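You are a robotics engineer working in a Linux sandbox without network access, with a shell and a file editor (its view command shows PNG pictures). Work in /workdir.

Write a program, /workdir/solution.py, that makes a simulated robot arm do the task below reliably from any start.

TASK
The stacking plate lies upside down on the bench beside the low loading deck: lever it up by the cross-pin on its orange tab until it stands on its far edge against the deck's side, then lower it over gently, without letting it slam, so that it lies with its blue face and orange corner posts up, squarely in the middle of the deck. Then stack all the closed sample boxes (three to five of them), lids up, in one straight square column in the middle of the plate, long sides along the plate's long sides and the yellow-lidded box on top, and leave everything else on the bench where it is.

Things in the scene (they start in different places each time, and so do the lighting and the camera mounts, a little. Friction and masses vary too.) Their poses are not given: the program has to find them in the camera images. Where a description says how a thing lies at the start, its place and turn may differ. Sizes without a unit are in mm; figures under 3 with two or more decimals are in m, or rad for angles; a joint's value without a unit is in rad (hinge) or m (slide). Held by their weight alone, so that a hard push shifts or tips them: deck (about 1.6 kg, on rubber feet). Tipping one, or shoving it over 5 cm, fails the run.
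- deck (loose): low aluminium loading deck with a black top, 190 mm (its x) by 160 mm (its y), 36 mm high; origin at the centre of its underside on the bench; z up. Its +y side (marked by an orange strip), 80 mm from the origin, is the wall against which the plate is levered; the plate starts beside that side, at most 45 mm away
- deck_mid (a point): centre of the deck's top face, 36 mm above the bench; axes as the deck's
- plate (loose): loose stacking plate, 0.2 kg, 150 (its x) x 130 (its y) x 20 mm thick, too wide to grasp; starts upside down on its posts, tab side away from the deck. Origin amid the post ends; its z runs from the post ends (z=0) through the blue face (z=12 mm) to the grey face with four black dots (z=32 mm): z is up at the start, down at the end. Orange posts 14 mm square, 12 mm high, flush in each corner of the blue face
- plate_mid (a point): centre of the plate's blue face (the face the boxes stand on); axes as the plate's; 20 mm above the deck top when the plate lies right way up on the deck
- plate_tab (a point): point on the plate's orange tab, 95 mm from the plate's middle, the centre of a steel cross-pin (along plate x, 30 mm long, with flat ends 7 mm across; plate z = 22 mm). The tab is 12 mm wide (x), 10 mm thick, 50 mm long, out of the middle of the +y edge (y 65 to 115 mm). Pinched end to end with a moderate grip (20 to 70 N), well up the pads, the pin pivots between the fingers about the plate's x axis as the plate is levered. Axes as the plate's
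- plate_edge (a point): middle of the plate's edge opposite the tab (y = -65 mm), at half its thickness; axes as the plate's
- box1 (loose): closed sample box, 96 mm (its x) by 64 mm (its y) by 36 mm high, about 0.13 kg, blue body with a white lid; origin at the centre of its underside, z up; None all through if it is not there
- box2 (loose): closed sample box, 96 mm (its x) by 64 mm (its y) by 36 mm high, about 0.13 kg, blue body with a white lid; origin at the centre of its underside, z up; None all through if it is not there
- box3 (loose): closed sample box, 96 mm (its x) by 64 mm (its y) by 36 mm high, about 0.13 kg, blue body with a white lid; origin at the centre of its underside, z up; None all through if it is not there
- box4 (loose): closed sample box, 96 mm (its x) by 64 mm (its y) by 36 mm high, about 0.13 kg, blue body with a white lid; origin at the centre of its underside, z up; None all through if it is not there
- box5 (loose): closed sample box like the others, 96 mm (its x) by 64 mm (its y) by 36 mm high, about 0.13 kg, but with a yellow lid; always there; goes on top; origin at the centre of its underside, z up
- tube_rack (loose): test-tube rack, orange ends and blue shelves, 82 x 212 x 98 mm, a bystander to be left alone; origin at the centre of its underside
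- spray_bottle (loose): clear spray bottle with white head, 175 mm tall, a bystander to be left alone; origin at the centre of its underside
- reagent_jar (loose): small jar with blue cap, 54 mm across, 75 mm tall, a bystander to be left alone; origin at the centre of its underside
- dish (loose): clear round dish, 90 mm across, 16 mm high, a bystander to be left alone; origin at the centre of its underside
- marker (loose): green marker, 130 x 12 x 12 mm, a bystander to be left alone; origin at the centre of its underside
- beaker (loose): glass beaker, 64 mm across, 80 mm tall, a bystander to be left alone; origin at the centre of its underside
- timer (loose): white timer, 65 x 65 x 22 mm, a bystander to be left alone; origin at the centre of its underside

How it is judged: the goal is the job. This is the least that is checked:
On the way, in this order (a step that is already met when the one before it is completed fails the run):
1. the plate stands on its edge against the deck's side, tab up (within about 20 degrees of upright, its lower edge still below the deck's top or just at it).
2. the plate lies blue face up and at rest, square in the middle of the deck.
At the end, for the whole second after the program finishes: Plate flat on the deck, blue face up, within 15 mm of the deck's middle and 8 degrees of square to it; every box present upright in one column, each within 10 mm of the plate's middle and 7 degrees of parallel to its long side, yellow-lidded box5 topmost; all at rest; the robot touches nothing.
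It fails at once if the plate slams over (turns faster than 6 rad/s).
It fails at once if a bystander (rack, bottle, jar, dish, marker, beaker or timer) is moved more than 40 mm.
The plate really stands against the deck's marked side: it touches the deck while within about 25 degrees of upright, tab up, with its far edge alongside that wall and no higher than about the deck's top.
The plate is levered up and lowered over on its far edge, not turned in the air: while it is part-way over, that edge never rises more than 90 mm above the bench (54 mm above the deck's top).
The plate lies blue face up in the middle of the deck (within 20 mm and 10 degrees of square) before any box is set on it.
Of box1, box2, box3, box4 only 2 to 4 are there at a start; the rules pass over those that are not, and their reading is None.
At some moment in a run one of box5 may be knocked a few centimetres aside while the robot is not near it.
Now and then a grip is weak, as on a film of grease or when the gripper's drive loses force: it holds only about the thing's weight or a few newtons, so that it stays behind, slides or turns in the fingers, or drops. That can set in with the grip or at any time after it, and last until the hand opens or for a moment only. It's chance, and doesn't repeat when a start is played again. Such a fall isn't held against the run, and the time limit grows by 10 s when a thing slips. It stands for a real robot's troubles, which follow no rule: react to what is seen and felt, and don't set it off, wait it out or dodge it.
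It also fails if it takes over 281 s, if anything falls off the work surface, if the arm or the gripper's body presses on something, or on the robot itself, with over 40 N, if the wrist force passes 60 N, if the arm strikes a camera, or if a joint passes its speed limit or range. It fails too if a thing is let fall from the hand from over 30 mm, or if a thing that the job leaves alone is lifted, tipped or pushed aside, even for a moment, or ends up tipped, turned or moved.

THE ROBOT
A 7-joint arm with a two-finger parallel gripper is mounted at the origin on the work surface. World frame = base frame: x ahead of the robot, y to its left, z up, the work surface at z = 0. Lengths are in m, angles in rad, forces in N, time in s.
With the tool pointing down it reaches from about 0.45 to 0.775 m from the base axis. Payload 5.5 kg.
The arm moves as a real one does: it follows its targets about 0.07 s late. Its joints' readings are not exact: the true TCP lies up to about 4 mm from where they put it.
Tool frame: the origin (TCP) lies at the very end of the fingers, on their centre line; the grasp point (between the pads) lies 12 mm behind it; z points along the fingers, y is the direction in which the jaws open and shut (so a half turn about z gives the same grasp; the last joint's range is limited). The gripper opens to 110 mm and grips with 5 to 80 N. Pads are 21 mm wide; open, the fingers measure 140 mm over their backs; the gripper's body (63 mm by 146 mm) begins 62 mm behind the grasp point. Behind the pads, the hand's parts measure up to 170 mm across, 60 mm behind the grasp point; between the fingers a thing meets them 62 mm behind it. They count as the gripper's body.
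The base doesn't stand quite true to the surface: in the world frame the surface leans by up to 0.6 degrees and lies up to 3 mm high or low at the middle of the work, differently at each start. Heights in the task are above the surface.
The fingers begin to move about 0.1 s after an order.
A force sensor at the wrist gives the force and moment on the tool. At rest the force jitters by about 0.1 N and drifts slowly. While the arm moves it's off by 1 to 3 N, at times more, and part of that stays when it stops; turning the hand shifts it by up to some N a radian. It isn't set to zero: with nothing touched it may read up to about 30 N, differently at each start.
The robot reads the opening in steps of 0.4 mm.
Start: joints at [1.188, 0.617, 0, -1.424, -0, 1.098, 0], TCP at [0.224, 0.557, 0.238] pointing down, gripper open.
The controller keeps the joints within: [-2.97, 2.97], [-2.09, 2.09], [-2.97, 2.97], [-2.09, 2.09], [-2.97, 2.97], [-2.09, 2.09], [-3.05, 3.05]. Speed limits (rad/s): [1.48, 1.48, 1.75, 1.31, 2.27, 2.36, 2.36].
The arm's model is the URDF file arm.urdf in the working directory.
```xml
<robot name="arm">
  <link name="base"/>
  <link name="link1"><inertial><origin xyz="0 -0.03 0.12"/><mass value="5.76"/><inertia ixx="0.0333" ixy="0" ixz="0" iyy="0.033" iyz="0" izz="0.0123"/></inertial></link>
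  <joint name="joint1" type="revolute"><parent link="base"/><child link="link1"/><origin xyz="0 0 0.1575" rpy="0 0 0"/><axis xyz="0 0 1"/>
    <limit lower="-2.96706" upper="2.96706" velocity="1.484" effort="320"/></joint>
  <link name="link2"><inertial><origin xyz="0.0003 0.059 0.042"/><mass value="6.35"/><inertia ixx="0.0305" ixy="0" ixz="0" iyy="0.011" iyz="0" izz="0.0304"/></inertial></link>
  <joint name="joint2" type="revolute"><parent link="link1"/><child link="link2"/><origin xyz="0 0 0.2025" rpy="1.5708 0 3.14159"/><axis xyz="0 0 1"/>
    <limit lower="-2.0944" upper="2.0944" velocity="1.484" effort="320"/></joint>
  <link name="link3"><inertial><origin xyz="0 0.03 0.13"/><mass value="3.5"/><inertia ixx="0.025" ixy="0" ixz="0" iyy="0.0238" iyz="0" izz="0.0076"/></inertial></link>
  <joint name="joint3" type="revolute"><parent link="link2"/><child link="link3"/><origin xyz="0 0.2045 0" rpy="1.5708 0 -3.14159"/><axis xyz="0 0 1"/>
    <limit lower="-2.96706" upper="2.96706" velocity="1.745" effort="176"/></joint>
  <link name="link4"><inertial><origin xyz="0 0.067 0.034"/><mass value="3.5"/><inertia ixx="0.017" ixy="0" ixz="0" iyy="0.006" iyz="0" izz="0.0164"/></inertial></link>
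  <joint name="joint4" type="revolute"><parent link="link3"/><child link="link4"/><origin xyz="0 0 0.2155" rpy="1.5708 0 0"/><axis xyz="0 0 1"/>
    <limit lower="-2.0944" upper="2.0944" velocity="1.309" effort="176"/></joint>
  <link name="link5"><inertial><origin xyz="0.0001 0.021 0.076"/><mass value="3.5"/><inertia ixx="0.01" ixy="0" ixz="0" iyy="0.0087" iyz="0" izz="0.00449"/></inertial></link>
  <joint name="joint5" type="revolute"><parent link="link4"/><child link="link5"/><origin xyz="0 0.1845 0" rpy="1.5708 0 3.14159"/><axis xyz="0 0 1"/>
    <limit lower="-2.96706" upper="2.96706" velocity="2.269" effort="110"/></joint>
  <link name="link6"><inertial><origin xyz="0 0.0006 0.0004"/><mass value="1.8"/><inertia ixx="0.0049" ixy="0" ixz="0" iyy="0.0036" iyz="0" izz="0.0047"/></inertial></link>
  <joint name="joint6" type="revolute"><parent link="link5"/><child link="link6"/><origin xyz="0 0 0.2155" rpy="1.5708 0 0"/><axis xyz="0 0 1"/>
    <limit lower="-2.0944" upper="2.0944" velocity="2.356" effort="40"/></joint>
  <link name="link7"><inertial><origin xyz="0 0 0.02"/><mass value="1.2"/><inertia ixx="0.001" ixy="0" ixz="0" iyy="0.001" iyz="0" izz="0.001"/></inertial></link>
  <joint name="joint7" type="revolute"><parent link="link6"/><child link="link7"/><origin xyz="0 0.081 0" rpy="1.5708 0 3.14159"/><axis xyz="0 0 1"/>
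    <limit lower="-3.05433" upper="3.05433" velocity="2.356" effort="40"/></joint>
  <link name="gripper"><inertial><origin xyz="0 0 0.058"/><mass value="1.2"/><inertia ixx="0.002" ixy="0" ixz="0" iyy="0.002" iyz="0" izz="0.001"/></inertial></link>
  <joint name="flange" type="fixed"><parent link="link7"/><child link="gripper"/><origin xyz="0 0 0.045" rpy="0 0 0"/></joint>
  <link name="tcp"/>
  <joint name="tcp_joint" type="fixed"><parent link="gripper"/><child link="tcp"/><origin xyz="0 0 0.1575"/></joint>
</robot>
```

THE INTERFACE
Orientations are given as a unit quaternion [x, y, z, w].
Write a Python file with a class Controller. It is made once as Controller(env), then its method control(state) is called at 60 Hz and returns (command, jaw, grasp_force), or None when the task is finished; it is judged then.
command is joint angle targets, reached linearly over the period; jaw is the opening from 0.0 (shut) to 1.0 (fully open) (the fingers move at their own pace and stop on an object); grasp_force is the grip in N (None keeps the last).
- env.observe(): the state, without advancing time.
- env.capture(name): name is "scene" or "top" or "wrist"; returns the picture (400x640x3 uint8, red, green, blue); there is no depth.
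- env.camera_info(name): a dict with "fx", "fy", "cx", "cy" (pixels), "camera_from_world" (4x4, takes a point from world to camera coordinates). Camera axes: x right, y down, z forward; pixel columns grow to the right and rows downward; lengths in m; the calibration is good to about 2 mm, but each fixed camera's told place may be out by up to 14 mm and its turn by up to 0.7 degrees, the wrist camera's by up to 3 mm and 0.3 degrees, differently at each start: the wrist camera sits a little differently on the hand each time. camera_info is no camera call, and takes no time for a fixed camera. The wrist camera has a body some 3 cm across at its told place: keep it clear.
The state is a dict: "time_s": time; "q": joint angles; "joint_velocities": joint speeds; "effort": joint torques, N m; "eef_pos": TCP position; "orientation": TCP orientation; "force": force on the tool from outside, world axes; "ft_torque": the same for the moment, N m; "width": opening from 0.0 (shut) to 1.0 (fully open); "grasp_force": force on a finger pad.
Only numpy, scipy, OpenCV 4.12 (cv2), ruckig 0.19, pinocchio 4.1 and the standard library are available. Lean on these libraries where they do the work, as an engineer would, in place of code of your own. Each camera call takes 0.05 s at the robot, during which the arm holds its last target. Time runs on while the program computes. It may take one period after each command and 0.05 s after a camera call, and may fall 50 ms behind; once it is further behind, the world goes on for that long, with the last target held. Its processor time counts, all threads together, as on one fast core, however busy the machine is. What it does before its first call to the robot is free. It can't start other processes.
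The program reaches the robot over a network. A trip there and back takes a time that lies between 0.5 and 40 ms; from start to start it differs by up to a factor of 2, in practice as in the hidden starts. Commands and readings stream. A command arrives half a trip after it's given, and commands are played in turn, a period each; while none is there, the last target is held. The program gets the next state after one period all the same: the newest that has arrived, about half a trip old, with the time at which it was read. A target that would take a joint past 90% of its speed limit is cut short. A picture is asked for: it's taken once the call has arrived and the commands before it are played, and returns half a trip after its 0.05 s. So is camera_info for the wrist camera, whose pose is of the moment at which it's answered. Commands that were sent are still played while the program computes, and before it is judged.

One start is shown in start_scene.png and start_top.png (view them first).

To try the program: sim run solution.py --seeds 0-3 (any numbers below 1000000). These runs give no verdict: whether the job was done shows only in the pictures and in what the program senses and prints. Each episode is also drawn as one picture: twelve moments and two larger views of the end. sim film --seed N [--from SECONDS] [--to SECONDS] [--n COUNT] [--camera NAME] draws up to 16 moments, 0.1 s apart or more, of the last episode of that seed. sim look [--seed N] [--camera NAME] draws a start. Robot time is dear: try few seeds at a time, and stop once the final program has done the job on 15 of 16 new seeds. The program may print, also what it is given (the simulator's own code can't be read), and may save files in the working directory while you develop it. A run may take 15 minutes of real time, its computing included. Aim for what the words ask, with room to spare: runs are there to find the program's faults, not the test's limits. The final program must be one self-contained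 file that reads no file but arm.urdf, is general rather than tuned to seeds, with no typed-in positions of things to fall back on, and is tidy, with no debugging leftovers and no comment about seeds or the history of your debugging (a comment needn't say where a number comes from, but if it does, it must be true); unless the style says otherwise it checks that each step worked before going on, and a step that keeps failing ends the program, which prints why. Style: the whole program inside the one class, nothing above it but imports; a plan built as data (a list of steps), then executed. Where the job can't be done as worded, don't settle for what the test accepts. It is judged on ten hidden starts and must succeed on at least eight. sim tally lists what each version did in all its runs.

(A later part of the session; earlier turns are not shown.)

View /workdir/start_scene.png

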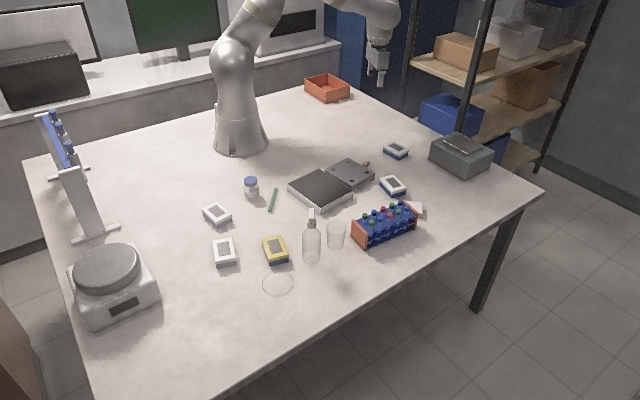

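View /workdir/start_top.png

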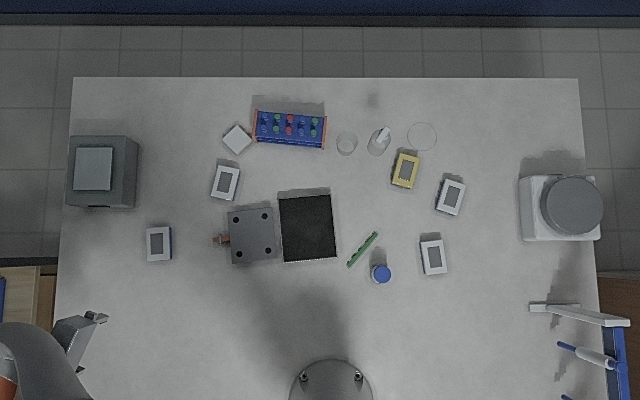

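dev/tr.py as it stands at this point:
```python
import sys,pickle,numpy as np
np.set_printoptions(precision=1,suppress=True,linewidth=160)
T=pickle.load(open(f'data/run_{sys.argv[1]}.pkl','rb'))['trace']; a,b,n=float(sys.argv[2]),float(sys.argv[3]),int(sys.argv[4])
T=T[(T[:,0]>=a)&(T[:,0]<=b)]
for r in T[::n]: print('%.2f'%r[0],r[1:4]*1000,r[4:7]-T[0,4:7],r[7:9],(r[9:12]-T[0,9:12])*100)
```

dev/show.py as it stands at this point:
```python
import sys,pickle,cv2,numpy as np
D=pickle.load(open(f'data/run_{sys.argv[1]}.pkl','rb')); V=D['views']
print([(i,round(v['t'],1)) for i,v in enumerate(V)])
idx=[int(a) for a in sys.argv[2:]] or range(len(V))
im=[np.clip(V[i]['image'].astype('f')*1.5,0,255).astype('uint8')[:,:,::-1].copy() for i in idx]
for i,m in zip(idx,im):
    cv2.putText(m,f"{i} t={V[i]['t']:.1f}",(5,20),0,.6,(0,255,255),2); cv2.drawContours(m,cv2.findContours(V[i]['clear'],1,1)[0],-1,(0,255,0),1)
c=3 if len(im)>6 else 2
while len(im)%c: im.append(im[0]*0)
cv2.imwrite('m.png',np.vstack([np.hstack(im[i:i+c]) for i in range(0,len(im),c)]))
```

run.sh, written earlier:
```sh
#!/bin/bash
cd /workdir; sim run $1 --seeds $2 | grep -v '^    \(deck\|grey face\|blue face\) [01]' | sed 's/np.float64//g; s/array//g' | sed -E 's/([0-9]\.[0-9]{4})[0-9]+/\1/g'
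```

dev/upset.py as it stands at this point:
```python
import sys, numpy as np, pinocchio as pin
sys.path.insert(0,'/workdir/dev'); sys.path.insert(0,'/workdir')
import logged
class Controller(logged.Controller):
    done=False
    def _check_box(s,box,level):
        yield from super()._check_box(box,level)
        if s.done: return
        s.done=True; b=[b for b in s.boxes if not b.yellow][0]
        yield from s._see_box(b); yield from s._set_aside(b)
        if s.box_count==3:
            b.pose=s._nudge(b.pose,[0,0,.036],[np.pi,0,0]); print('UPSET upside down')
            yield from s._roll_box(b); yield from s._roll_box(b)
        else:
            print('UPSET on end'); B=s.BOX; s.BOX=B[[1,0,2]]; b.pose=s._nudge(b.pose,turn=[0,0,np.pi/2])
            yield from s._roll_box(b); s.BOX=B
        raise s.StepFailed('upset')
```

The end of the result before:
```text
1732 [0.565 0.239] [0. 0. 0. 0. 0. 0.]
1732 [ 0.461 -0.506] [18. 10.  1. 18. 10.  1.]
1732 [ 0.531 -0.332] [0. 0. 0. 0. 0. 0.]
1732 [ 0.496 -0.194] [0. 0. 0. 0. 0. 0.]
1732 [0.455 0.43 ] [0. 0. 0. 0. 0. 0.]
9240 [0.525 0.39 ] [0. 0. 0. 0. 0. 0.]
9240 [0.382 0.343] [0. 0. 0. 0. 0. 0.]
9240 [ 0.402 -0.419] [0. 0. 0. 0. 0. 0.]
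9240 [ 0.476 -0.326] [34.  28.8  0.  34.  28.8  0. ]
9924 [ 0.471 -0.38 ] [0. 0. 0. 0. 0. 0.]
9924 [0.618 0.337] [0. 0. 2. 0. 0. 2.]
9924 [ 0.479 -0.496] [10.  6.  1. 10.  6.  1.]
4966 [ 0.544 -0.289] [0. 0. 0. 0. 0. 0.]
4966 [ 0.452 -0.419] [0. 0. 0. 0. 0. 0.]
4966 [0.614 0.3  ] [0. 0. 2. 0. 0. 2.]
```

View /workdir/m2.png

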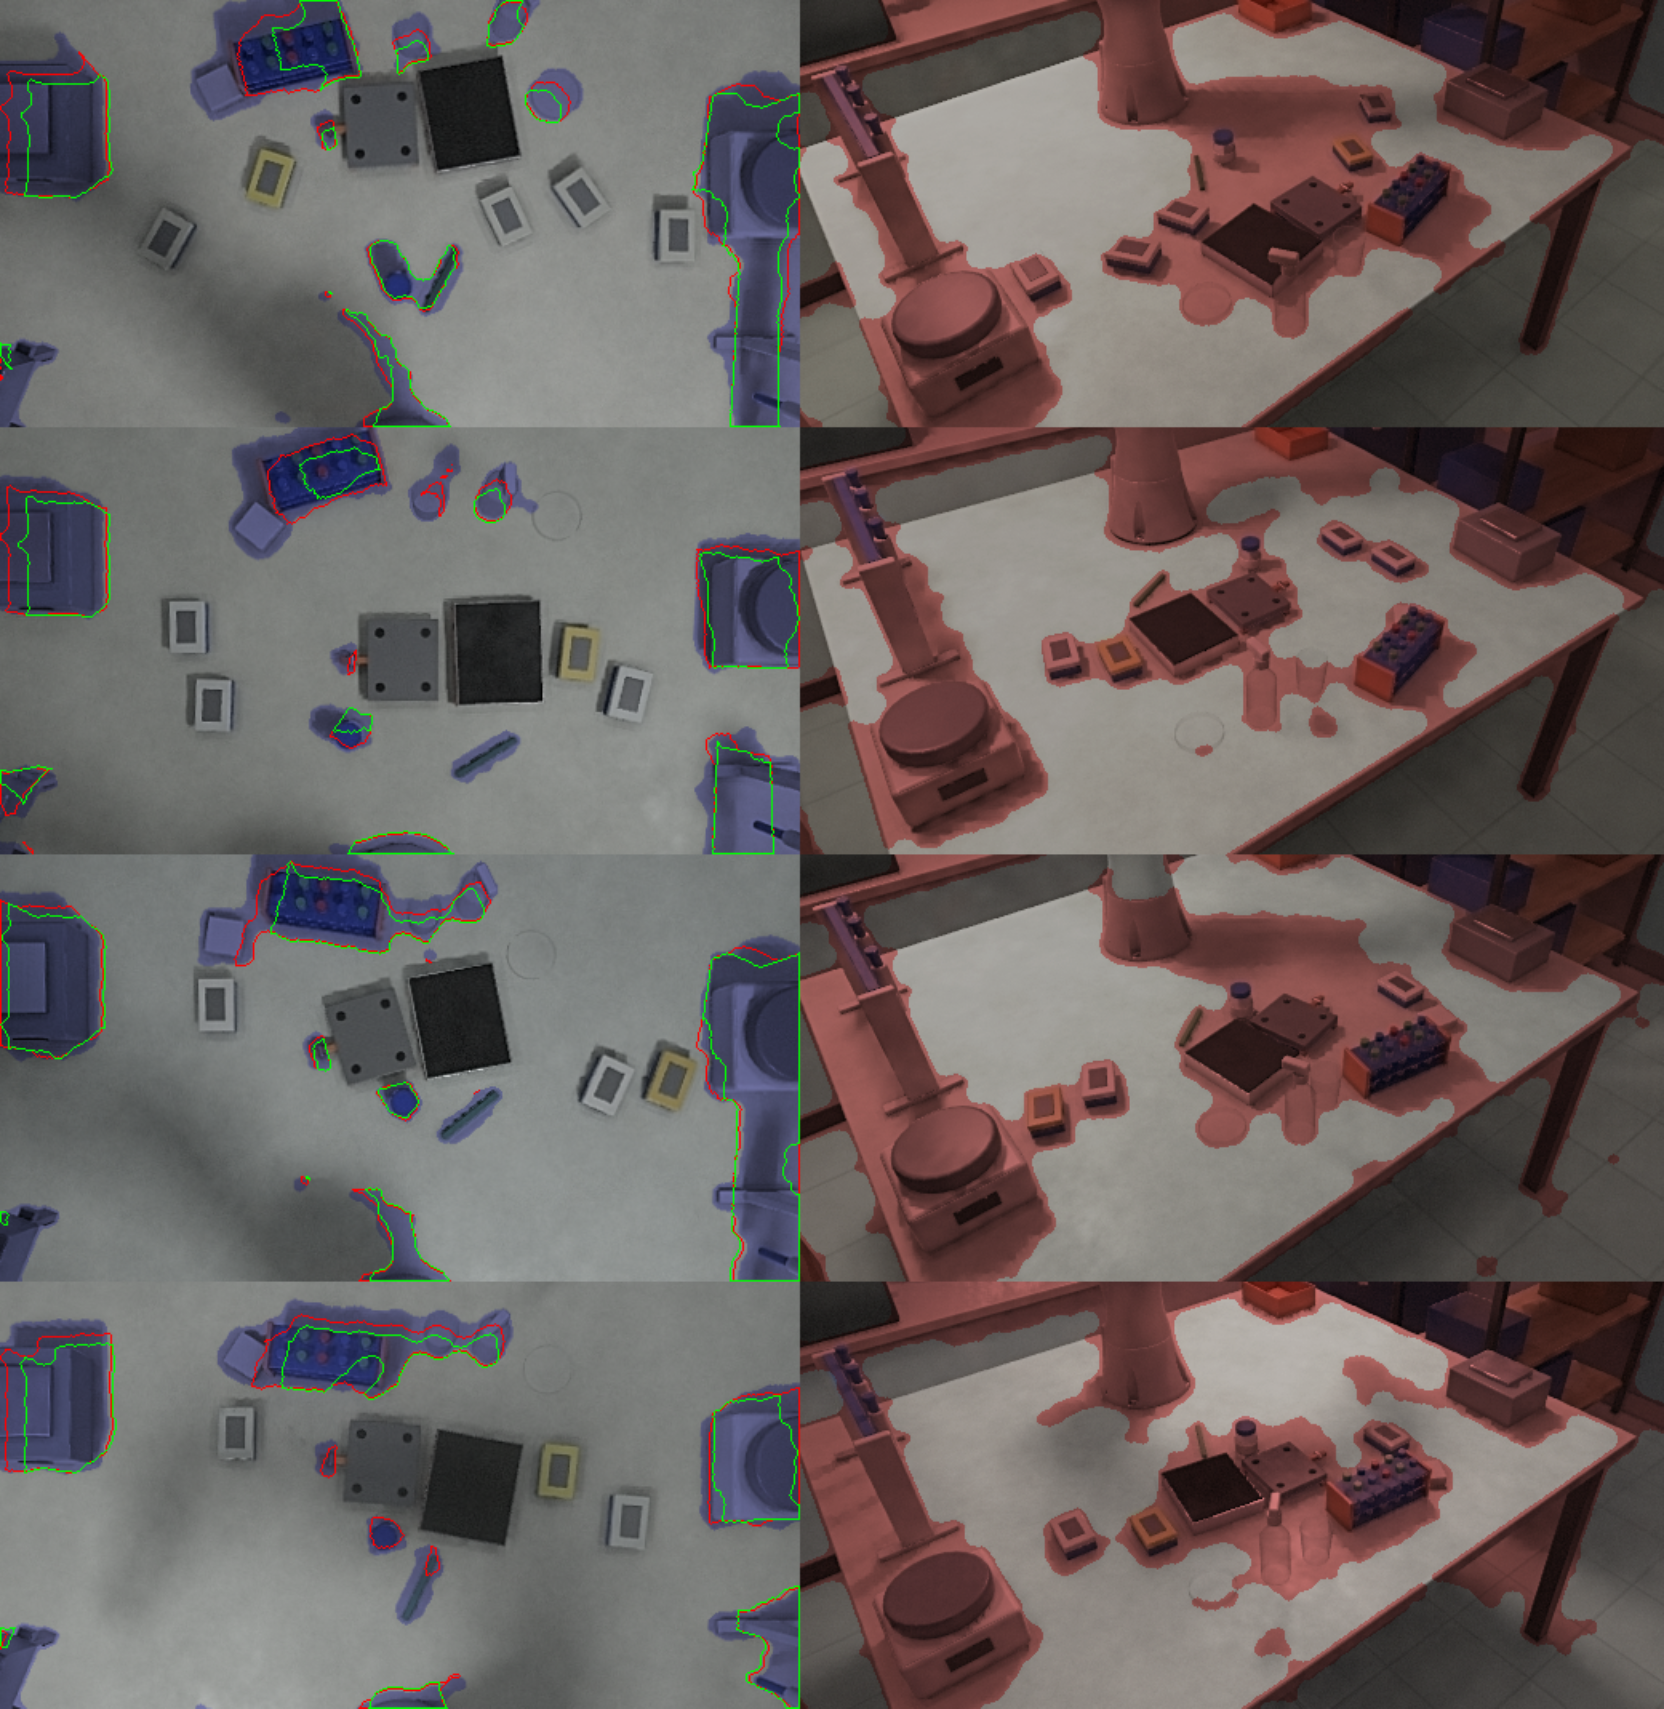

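```bash
cd /workdir; python - <<'EOF'
s=open('dev/upset.py').read()
s=s.replace("yield from s._see_box(b); yield from s._set_aside(b)\n","""yield from s._see_box(b)
        if s.box_count!=3:
            s.BOX=s.BOX[[1,0,2]]; b.pose=s._nudge(b.pose,turn=[0,0,np.pi/2])
        yield from s._set_aside(b)
""").replace("""B=s.BOX; s.BOX=B[[1,0,2]]; b.pose=s._nudge(b.pose,turn=[0,0,np.pi/2])
            yield from s._roll_box(b); s.BOX=B""","""
            try: yield from s._roll_box(b)
            finally: del s.BOX""").replace("""            s.BOX=s.BOX[[1,0,2]]; b.pose=s._nudge(b.pose,turn=[0,0,np.pi/2])
""","""            s.BOX=s.BOX[[1,0,2]]; b.pose=s._nudge(b.pose,turn=[0,0,np.pi/2])
""")
open('dev/upset.py','w').write(s)
EOF
dev/run.sh dev/upset.py 101 > o1.txt; dev/run.sh dev/logged.py 131,140,132 > o2.txt; cat o1.txt o2.txt
```

```text
seed 101: ran (223.6 s, 6.35 s of it while the program computed)
  peaks (forces smoothed over 0.04 s; joint_speed as a share of its limit): {'wrist_N': 16.36, 'joint_speed': 0.73}
  printed:
    tag 9240
    0.0-0.1 survey the bench 
    0.1-8.5 calibrate the cameras 
    8.5-16.1 grip the pin 
    16.1-23.9 lever the plate up tilt 89.8 yaw 0.5 rim [-0.0053  0.0812 -0.0017] mid [-0.0058  0.1015  0.0633] pin [ 0.0006 -0.0001 -0.0131]
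    23.9-26.3 stand the plate against the deck tilt 94.1 yaw 0.3 rim [-0.0043  0.0833 -0.0019] mid [-0.0048  0.0986  0.0644] pin [ 0.0007 -0.0001 -0.013 ]
    26.3-35.3 lower the plate over tilt 94.1 yaw 0.3 rim [-0.0043  0.0833 -0.0019] mid [-0.0048  0.0986  0.0644] pin [ 0.0007 -0.0001 -0.013 ]
    35.3-38.1 check the plate tilt 180.0 yaw 0.1 rim [0.0009 0.0661 0.036 ] mid [0.001  0.0011 0.056 ] pin [ 0.0007 -0.0001 -0.013 ]
    38.1-45.9 pick box 1 (([-0.0003,  0.0001,  0.011 ]), ([ 0.0078, -0.    , -1.    ]))
    45.9-53.3 place box 1 (([-0.0003,  0.0001,  0.0109]), ([ 0.0062,  0.    , -1.    ]))
       top 1 [-0.0001 -0.0003 -0.0014] 0.0
    UPSET on end
    74.4 s: could not check box 1: the hand met an unexpected force.
    74.4-76.4 let go 
       top 1 [-0.0003 -0.0002 -0.0019] -0.0
       fallen [ 0.6973  0.0984 -0.0018] ((0.1139), ([ 0.0072, -0.0088, -0.9999]))
    76.4-88.4 find the boxes (([0.7006, 0.097 , 0.0343]), ([ 0.0072, -0.0088, -0.9999]), 1, 2)
    88.4-101.4 set the stray box aside (([0.3822, 0.3224, 0.0291]), ([ 0.0072, -0.0088, -0.9999]), 1, 2)
    101.4-115.8 roll the stray box over (([0.3938, 0.3086, 0.0253]), ([-0.6442,  0.7648, -0.0113]), 1, 2)
    123.5 s: could not roll the stray box over: it slipped out of the fingers.
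    123.5-125.6 let go (([0.3938, 0.3086, 0.0253]), ([-0.6442,  0.7648, -0.0113]), 1, 2)
       top 1 [-0.0003 -0.0003 -0.0018] -0.0
       fallen [ 0.3907  0.3174 -0.0018] ((0.0526), ([-0.6262,  0.7796, -0.0113]))
    125.6-136.4 find the boxes (([0.397 , 0.3089, 0.0251]), ([-0.6262,  0.7796, -0.0113]), 1, 2)
    136.4-150.6 set the stray box aside (([0.3706, 0.3361, 0.0249]), ([ 0.6442, -0.7648,  0.0113]), 1, 2)
    150.6-165.5 roll the stray box over (([ 0.3825,  0.322 , -0.0069]), ([-0.0072,  0.0088,  0.9999]), 1, 2)
       top 1 [-0.0006 -0.0002 -0.0028] 0.0
    165.5-171.8 find the boxes 
    171.8-179.1 pick box 2 (([-0.0006,  0.0001,  0.0112]), ([ 0.0077,  0.    , -1.    ]))
    179.1-186.0 place box 2 (([-0.0005,  0.0001,  0.0114]), ([ 0.0088,  0.    , -1.    ]))
       top 2 [-0.0002 -0.0003 -0.0016] 0.1
    186.0-187.1 check box 2 
    187.1-194.2 pick box 3 (([-0.0013, -0.0001,  0.0118]), ([ 0.006,  0.   , -1.   ]))
    194.2-199.8 place box 3 (([-0.0013, -0.0001,  0.0117]), ([ 0.006,  0.   , -1.   ]))
       top 3 [-0.0005  0.     -0.0002] 0.1
    199.8-200.8 check box 3 
    200.8-209.3 pick box 4 (([ 0.001 , -0.0001,  0.0242]), ([-0.0197,  0.    , -0.9998]))
    209.3-215.9 place box 4 (([0.0009, 0.    , 0.0241]), ([-0.0195, -0.    , -0.9998]))
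       top 4 [ 0.0002 -0.0004 -0.0004] 0.0
    215.9-218.2 check box 4 
    218.2-221.5 check the finished job 
    Done: the plate is on the deck with 4 boxes stacked on it.
seed 101 drawn, picture: /workdir/pics/film_18_101.png
1 run
seed 131: ran (120.61 s, 2.01 s of it while the program computed)
  peaks (forces smoothed over 0.04 s; joint_speed as a share of its limit): {'wrist_N': 8.32, 'joint_speed': 0.65}
  printed:
    tag 1732
    0.0-0.1 survey the bench 
    0.1-8.7 calibrate the cameras 
    8.7-15.9 grip the pin 
    15.9-23.6 lever the plate up tilt 89.9 yaw 0.4 rim [ 0.0044  0.0811 -0.0013] mid [0.0039 0.1012 0.0637] pin [ 0.0011 -0.0003 -0.0136]
    23.6-25.9 stand the plate against the deck tilt 94.0 yaw 0.2 rim [ 0.0054  0.0832 -0.0016] mid [0.0049 0.0986 0.0647] pin [ 0.0012 -0.0003 -0.0133]
    25.9-34.9 lower the plate over tilt 94.0 yaw 0.2 rim [ 0.0054  0.0832 -0.0016] mid [0.0049 0.0986 0.0647] pin [ 0.0012 -0.0003 -0.0133]
    34.9-37.5 check the plate tilt 180.0 yaw -0.5 rim [0.002  0.0652 0.036 ] mid [0.0014 0.0002 0.056 ] pin [ 0.0012 -0.0003 -0.0133]
    37.5-44.9 pick box 1 (([ 0.0007, -0.0002,  0.0228]), ([-0.0009, -0.    , -1.    ]))
    44.9-52.3 place box 1 (([ 0.0006, -0.0001,  0.0228]), ([ 0.0021, -0.    , -1.    ]))
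       top 1 [-0.0006  0.     -0.0014] 0.0
    52.3-54.6 check box 1 
    54.6-62.3 pick box 2 (([-0.0006, -0.0002,  0.0115]), ([ 0.0037,  0.    , -1.    ]))
    62.3-68.2 place box 2 (([-0.0007, -0.0002,  0.0117]), ([ 0.0054, -0.    , -1.    ]))
       top 2 [-0.     -0.0001 -0.0003] 0.1
    68.2-69.2 check box 2 
    69.2-76.5 pick box 3 (([-0.0003, -0.0002,  0.0108]), ([ 0.0031,  0.    , -1.    ]))
    76.5-82.2 place box 3 (([-0.0004, -0.0002,  0.011 ]), ([ 0.0045,  0.    , -1.    ]))
       top 3 [ 0.0001 -0.0001 -0.0012] 0.1
    82.2-83.2 check box 3 
    83.2-91.7 pick box 4 (([ 0.0005, -0.0002,  0.0124]), ([ 0.0089, -0.    , -1.    ]))
    91.7-98.4 place box 4 (([ 0.0004, -0.0002,  0.0121]), ([ 0.0077, -0.    , -1.    ]))
       top 4 [-0.     -0.0001  0.0001] 0.1
    98.4-99.4 check box 4 
    99.4-107.1 pick box 5 (([ 0.0002, -0.0001,  0.0234]), ([ 0.0019,  0.    , -1.    ]))
    107.1-112.9 place box 5 (([-0.0001, -0.0002,  0.0237]), ([ 0.0103,  0.    , -0.9999]))
       top 5 [-0.0005 -0.0005 -0.0009] 0.0
    112.9-115.3 check box 5 
    115.3-118.8 check the finished job 
    Done: the plate is on the deck with 5 boxes stacked on it.
seed 140: ran (101.64 s, 2.09 s of it while the program computed)
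  peaks (forces smoothed over 0.04 s; joint_speed as a share of its limit): {'wrist_N': 11.98, 'joint_speed': 0.63}
  printed:
    tag 8743
    0.0-0.1 survey the bench 
    0.1-8.1 calibrate the cameras 
    8.1-15.4 grip the pin 
    15.4-23.1 lever the plate up tilt 90.0 yaw 0.2 rim [ 0.0023  0.0814 -0.0012] mid [0.002  0.1014 0.0638] pin [ 0.0009 -0.0001 -0.0139]
    23.1-25.5 stand the plate against the deck tilt 94.2 yaw 0.0 rim [ 0.0028  0.0836 -0.0013] mid [0.0026 0.0987 0.065 ] pin [ 0.001  -0.0001 -0.0138]
    25.5-34.4 lower the plate over tilt 94.2 yaw 0.0 rim [ 0.0028  0.0836 -0.0013] mid [0.0026 0.0987 0.065 ] pin [ 0.001  -0.0001 -0.0138]
    34.4-36.9 check the plate tilt 180.0 yaw -0.3 rim [0.0019 0.0656 0.036 ] mid [0.0016 0.0006 0.056 ] pin [ 0.001  -0.0001 -0.0138]
    36.9-43.9 pick box 1 (([-0.0007, -0.0002,  0.0122]), ([ 0.0027, -0.    , -1.    ]))
    43.9-50.1 place box 1 (([-0.0007, -0.0002,  0.0122]), ([ 0.0034, -0.    , -1.    ]))
       top 1 [ 0.     -0.0001 -0.    ] 0.1
    50.1-51.0 check box 1 
    51.0-58.4 pick box 2 (([-0.0006, -0.0002,  0.0121]), ([ 0.0024,  0.    , -1.    ]))
    58.4-64.5 place box 2 (([-0.0006, -0.0002,  0.0121]), ([ 0.0022, -0.    , -1.    ]))
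       top 2 [-0.0001 -0.     -0.0005] 0.1
    64.5-65.4 check box 2 
    65.4-73.0 pick box 3 (([ 0.0006, -0.0001,  0.0223]), ([-0.0019,  0.    , -1.    ]))
    73.0-79.8 place box 3 (([ 0.0005, -0.    ,  0.0223]), ([-0.0025,  0.    , -1.    ]))
       top 3 [-0.0006 -0.     -0.0016] -0.1
    79.8-82.1 check box 3 
    82.1-89.4 pick box 4 (([-0.0004, -0.0002,  0.0121]), ([ 0.003, -0.   , -1.   ]))
    89.4-95.7 place box 4 (([-0.0005, -0.0002,  0.012 ]), ([ 0.0043, -0.    , -1.    ]))
       top 4 [-0.0001 -0.0002 -0.0006] -0.0
    95.7-96.6 check box 4 
    96.6-99.6 check the finished job 
    Done: the plate is on the deck with 4 boxes stacked on it.
seed 132: ran (116.77 s, 2.58 s of it while the program computed)
  peaks (forces smoothed over 0.04 s; joint_speed as a share of its limit): {'wrist_N': 11.74, 'joint_speed': 0.65}
  printed:
    tag 8003
    0.0-0.1 survey the bench 
    0.1-8.1 calibrate the cameras 
    8.1-16.1 grip the pin 
    16.1-23.8 lever the plate up tilt 89.8 yaw 0.1 rim [-0.0018  0.0809 -0.0015] mid [-0.0022  0.1012  0.0634] pin [ 0.0007 -0.0005 -0.0132]
    23.8-26.2 stand the plate against the deck tilt 94.0 yaw -0.0 rim [-0.001   0.0832 -0.0018] mid [-0.0013  0.0986  0.0645] pin [ 0.0008 -0.0005 -0.013 ]
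    26.2-35.1 lower the plate over tilt 94.0 yaw -0.0 rim [-0.001   0.0832 -0.0018] mid [-0.0013  0.0986  0.0645] pin [ 0.0008 -0.0005 -0.013 ]
    35.1-37.7 check the plate tilt 180.0 yaw -0.1 rim [0.0018 0.0657 0.036 ] mid [0.0017 0.0007 0.056 ] pin [ 0.0008 -0.0005 -0.013 ]
    37.7-45.0 pick box 1 (([-0.0006, -0.0003,  0.0109]), ([-0.0062,  0.    , -1.    ]))
    45.0-51.4 place box 1 (([-0.0006, -0.0003,  0.0109]), ([-0.0051,  0.    , -1.    ]))
       top 1 [-0.0001 -0.0001 -0.0013] 0.0
    51.4-52.4 check box 1 
    52.4-59.5 pick box 2 (([-0.0009, -0.0003,  0.0112]), ([ 0.0003, -0.    , -1.    ]))
    59.5-65.2 place box 2 (([-0.0009, -0.0004,  0.0112]), ([ 0.0021, -0.    , -1.    ]))
       top 2 [-0.0001 -0.0001 -0.001 ] -0.0
    65.2-66.1 check box 2 
    66.1-73.8 pick box 3 (([-0.0001, -0.0005,  0.012 ]), ([ 0.0013,  0.    , -1.    ]))
    73.8-80.1 place box 3 (([-0.0002, -0.0005,  0.012 ]), ([ 0.0036,  0.    , -1.    ]))
       top 3 [-0.0003 -0.     -0.0001] -0.1
    80.1-81.0 check box 3 
    81.0-88.5 pick box 4 (([ 0.0001, -0.0004,  0.0244]), ([ 0.001,  0.   , -1.   ]))
    89.0 s: could not place box 4: it slipped out of the fingers.
    89.0-91.3 let go 
       top 3 [-0.0005  0.0001  0.0002] -0.1
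    91.3-96.9 find the boxes 
    96.9-104.8 pick box 4 (([-0.0002, -0.0005,  0.0116]), ([ 0.0001,  0.    , -1.    ]))
    104.8-110.9 place box 4 (([-0.0002, -0.0004,  0.0115]), ([-0.0006, -0.    , -1.    ]))
       top 4 [-0.0002 -0.0002 -0.0001] -0.2
    110.9-111.7 check box 4 
    111.7-114.6 check the finished job 
    Done: the plate is on the deck with 4 boxes stacked on it.
seed 131 drawn, picture: /workdir/pics/film_21_131.png
seed 132 drawn, picture: /workdir/pics/film_21_132.png
seed 140 drawn, picture: /workdir/pics/film_21_140.png
3 run
```

```bash
cd /workdir; sim film --seed 101 --from 64 --to 77 --n 16 --camera scene; python dev/tr.py 9240 72.5 75 6; echo; python dev/tr.py 8003 86.3 89.3 5; echo;  python dev/tr.py 9240 121.5 123.6 6; python dev/show.py 8003 22 23 24 25 26 27
```

View /workdir/m.png

View /workdir/pics/part_4_101.png

```text
picture: /workdir/pics/part_4_101.png
72.51 [543.9 254.2 209.8] [0. 0. 0.] [95.3 40. ] [0. 0. 0.]
72.61 [543.9 254.2 209.8] [-0.1 -0.3  0.5] [95.3 40. ] [-4.3 -1.3 -1.3]
72.71 [543.9 254.2 207.1] [ 0.6 -1.   2.6] [95.3 40. ] [-12.   -4.4  -0.8]
72.81 [544.  254.3 195.3] [ 0.6 -0.2  1.1] [95.3 40. ] [-14.   -4.9  -0.7]
72.91 [544.1 254.4 171.8] [0.4 0.7 1.9] [95.3 40. ] [-13.4  -5.4  -0.2]
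73.01 [544.1 254.4 138.1] [ 0.4 -1.2  0.9] [95.3 40. ] [-5.3 -2.1 -1.1]
73.11 [544.  254.3 101. ] [-1.6 -0.1 -0.6] [95.3 40. ] [ 3.7  1.5 -0.9]
73.21 [543.8 254.1  68.5] [-1.   0.4 -2.5] [95.3 40. ] [10.4  6.  -0.8]
73.31 [543.6 254.   46.6] [ 0.8  0.6 -3. ] [95.3 40. ] [11.9  5.5 -1.3]
73.41 [543.6 254.   36.6] [ 0.  -0.3 -2.2] [95.3 40. ] [ 8.3  4.7 -0.9]
73.51 [543.7 254.1  34.7] [ 0.2 -0.  -0.3] [95.3 40. ] [ 0.6  0.3 -0.7]
73.61 [543.8 254.1  34.7] [ 0.1 -0.1  0.1] [95.3 40. ] [-1.4 -0.4 -0.2]
73.71 [544.  253.9  34.4] [-0.1 -0.1  0. ] [95.3 40. ] [-1.5  0.1 -0.7]
73.81 [544.3 253.2  33.7] [ 0.2 -0.1  0.5] [95.3 40. ] [-1.3 -0.6 -0.9]
73.91 [544.7 252.2  32.6] [0.2 0.  0.1] [95.3 40. ] [-1.9 -0.5 -0.7]
74.01 [545.2 250.9  31.3] [-0.1 -0.3 -0.3] [95.3 40. ] [-1.8 -0.6 -1. ]
74.11 [545.8 249.6  29.9] [-0.1 -0.6 -0.3] [95.3 40. ] [-1.2 -0.1 -1. ]
74.21 [546.3 248.3  28.5] [-0.1 -0.6 -0.2] [95.3 40. ] [-1.3 -0.3  0.2]
74.31 [546.9 247.   27.1] [-0.2 -0.2  0.1] [95.3 40. ] [-0.7 -0.2  0.4]
74.41 [547.5 245.8  26.4] [-1.8  1.4 13.9] [95.3 40. ] [-139.2  -12.   -15.4]
74.51 [547.3 246.1  26.7] [ 0.3 -1.   4.6] [95.3 40. ] [-72.7 -20.1   4.2]
74.61 [547.3 246.2  26.7] [ 0.4 -1.   4.6] [95.3 40. ] [-71.7 -23.5   6.5]
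74.71 [547.3 246.2  26.7] [ 0.5 -1.   4.6] [95.3 40. ] [-71.2 -22.2   6.5]
74.81 [547.3 246.2  26.7] [ 0.3 -0.8  2.7] [95.3 40. ] [-42.9 -14.5   5.4]
74.91 [547.1 246.3  28. ] [-0.6 -0.4 -0.8] [95.3 40. ] [ 3.3  2.9 -0.2]

86.31 [623.6 363.9  27. ] [0. 0. 0.] [80.1  0. ] [0. 0. 0.]
86.39 [623.6 363.9  25.3] [0.7 0.2 0.4] [80.1  0. ] [-0.4  0.8  0.5]
86.47 [623.6 363.8  23.7] [-0.1  0.7 -0.2] [80.1  0. ] [-0.   0.4  0.5]
86.56 [623.6 363.8  22. ] [0.5 1.  0.3] [80.1  0. ] [-0.3  0.4 -0. ]
86.64 [623.6 363.8  20.3] [0.6 0.7 0.2] [80.1  0. ] [-1.2  0.4 -0. ]
86.72 [623.7 363.8  18.7] [0.2 1.2 0.3] [80.1  0. ] [-0.3  0.6  0.4]
86.81 [623.7 363.8  17. ] [0.5 1.  0.5] [80.1  0. ] [0.1 0.1 0.2]
86.89 [623.6 363.8  15.5] [-0.1  0.9  0.2] [80.1  0. ] [-0.1  0.8 -0. ]
86.97 [623.6 363.8  14.3] [ 0.3  1.1 -0.1] [80.1  0. ] [-0.2 -0.1  0.6]
87.06 [623.6 363.8  13.4] [0.6 1.  0.1] [80.1  0. ] [-0.1  0.4  0.1]
87.14 [623.6 363.8  13. ] [ 0.7  1.  -0. ] [80.1  0. ] [-0.   0.3  0.3]
87.22 [623.7 363.8  12.9] [ 0.6  0.9 -0. ] [80.1  0. ] [-0.4  0.2  0.1]
87.31 [623.7 363.8  13. ] [ 0.6  0.8 -0.1] [80.1  0. ] [-0.4  0.7  0. ]
87.39 [623.7 363.8  13. ] [0.6 0.9 0. ] [66.  0.] [-0.4  0.4  0.3]
87.47 [623.7 363.8  12.9] [0.6 0.9 0.2] [63.7 40. ] [-0.2  0.7 -0.2]
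87.56 [623.7 363.8  13. ] [0.5 0.8 0.1] [63.7 40. ] [-0.8  1.1  0.2]
87.64 [623.7 363.8  13. ] [0.6 0.7 0.1] [63.7  7.2] [-4.2  0.3  0.8]
87.72 [623.7 363.8  13. ] [0.8 0.7 0.2] [63.7  5.4] [-4.4  0.5  1. ]
87.81 [623.7 363.8  13. ] [0.7 0.8 0.1] [63.7  5.3] [-4.2 -0.3  1.2]
87.89 [623.7 363.8  13. ] [ 0.7  0.8 -0.3] [63.7  5.3] [-2.8 -1.7  0.9]
87.97 [623.6 363.8  13.2] [ 0.7  1.  -0.8] [63.7  5.3] [-2.2 -0.6  0.8]
88.06 [623.6 363.8  14.4] [ 1.   0.8 -1. ] [63.7  5.3] [0.7 0.4 0.1]
88.14 [623.6 363.8  16.8] [ 0.1  1.1 -0.9] [63.7  5.3] [-1.   0.2  0.3]
88.22 [623.6 363.8  20. ] [ 1.1  1.2 -0.9] [63.7  5.3] [-2.7  0.4  0.4]
88.31 [623.6 363.9  22.8] [0.4 0.6 0.4] [63.7  5.3] [-4.6  0.6  1.1]
88.39 [623.7 363.9  24.4] [ 0.3  0.9 -0.3] [63.7  5.3] [-3.6  1.4  0.6]
88.47 [623.7 363.9  24.9] [ 0.6  1.  -0.7] [63.7  5.3] [ 0.4 -1.9  0.6]
88.62 [623.6 363.9  25. ] [ 1.   1.  -0.9] [63.7  5.3] [ 0.  -1.1  0.1]
88.70 [623.5 363.8  26.3] [ 1.6  1.4 -2. ] [63.7  5.3] [ 1.5 -0.3  0.7]
88.78 [623.4 363.7  31.9] [ 1.   0.6 -2.7] [63.7  5.3] [1.7 0.9 0.2]
88.87 [623.4 363.7  43.4] [ 1.8 -0.1 -1.4] [29.4  0. ] [-1.2  1.5 -0.4]
88.95 [623.7 363.9  55.2] [ 0.9 -0.4  2. ] [5. 0.] [-0.5  0.2 -0. ]
89.03 [623.7 363.9  60.4] [0.8 0.4 1.6] [0.8 0. ] [-1.2  0.8 -0.1]
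89.12 [623.5 363.8  60.9] [ 0.6  0.8 -0.3] [0.4 0. ] [-1.1  1.5  0.3]
89.20 [623.4 363.7  60.8] [ 0.6  0.6 -0.2] [0.4 0. ] [-0.8  1.1  0.4]
89.28 [623.4 363.7  60.8] [ 0.7  0.7 -0.3] [0.4 0. ] [-1.1  0.3  0.6]

121.51 [384.1 320.1  22.3] [0. 0. 0.] [110.2   0. ] [0. 0. 0.]
121.61 [384.1 320.1  22.3] [ 0. -0. -0.] [108.3   0. ] [ 0.7  0.5 -0.2]
121.71 [384.1 320.1  22.3] [-0.1 -0.1  0. ] [95.3 40. ] [-2.   3.8 -0.9]
121.81 [384.1 320.1  22.3] [-0.   0.   0.2] [95.3 40. ] [-1.6  2.   0.1]
121.91 [384.1 320.1  22.3] [-0.1 -0.1  0.3] [95.7  9. ] [-5.2  4.9 -1.6]
122.01 [384.1 320.1  22.3] [-0.3 -0.1  0. ] [95.7  6.5] [-5.2  4.7 -1.3]
122.11 [384.1 320.1  22.3] [-0.2 -0.1  0.3] [95.7  6.5] [-4.7  4.3 -1.6]
122.21 [384.1 320.1  22.4] [-0.  -0.1 -0.7] [95.7  6.5] [4.1 6.5 0.3]
122.31 [384.  320.1  23.4] [-0.1 -0.  -0.9] [95.7  6.5] [ 6.9  9.3 -0.5]
122.41 [384.  320.2  26.2] [ 0.1 -0.4 -0.8] [95.7  6.5] [ 4.8  7.9 -0.4]
122.51 [384.  320.2  30. ] [ 0.7 -0.4 -0.2] [95.7  6.5] [ 3.3  6.8 -0.6]
122.61 [384.  320.3  33. ] [-0.  -0.4 -0.2] [95.7  6.5] [ 2.1  5.6 -1.3]
122.71 [384.  320.3  34.2] [ 0.  -0.2 -0.6] [95.7  6.5] [4.4 6.  0.2]
122.81 [384.  320.3  34.3] [-0.   0.1 -0.9] [95.7  6.5] [6.3 5.9 1.1]
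122.91 [383.9 320.2  35. ] [ 0.1  0.  -0.8] [95.7  6.5] [7.6 7.7 0.6]
123.01 [383.9 320.2  38. ] [ 0.5 -0.5 -1.3] [95.7  6.5] [7.3 7.6 0.3]
123.11 [383.9 320.2  43.9] [ 0.8 -1.  -1.3] [95.7  6.5] [ 5.8  8.5 -0.3]
123.21 [383.8 320.4  52.5] [ 0.8  0.3 -1.1] [95.7  6.5] [5.  6.5 0.5]
123.31 [383.8 320.5  62.3] [0.3 1.  0.8] [95.3  6.5] [ 4.8  5.7 -0.4]
123.41 [383.8 320.6  71.4] [-0.8  0.5 -0.2] [40.  0.] [-2.2 -0.1  1.2]
123.51 [383.8 320.8  78.1] [0.1 1.  1.5] [5. 0.] [-5.6 -4.2 -0.6]
[(0, 0.0), (1, 0.1), (2, 3.5), (3, 5.2), (4, 6.9), (5, 8.1), (6, 19.3), (7, 23.8), (8, 26.2), (9, 37.7), (10, 39.5), (11, 45.0), (12, 48.8), (13, 52.4), (14, 54.0), (15, 59.5), (16, 62.6), (17, 66.1), (18, 68.2), (19, 73.8), (20, 77.6), (21, 81.0), (22, 83.1), (23, 88.5), (24, 93.7), (25, 96.9), (26, 99.5), (27, 104.8), (28, 108.4), (29, 111.7), (30, 114.6)]
```

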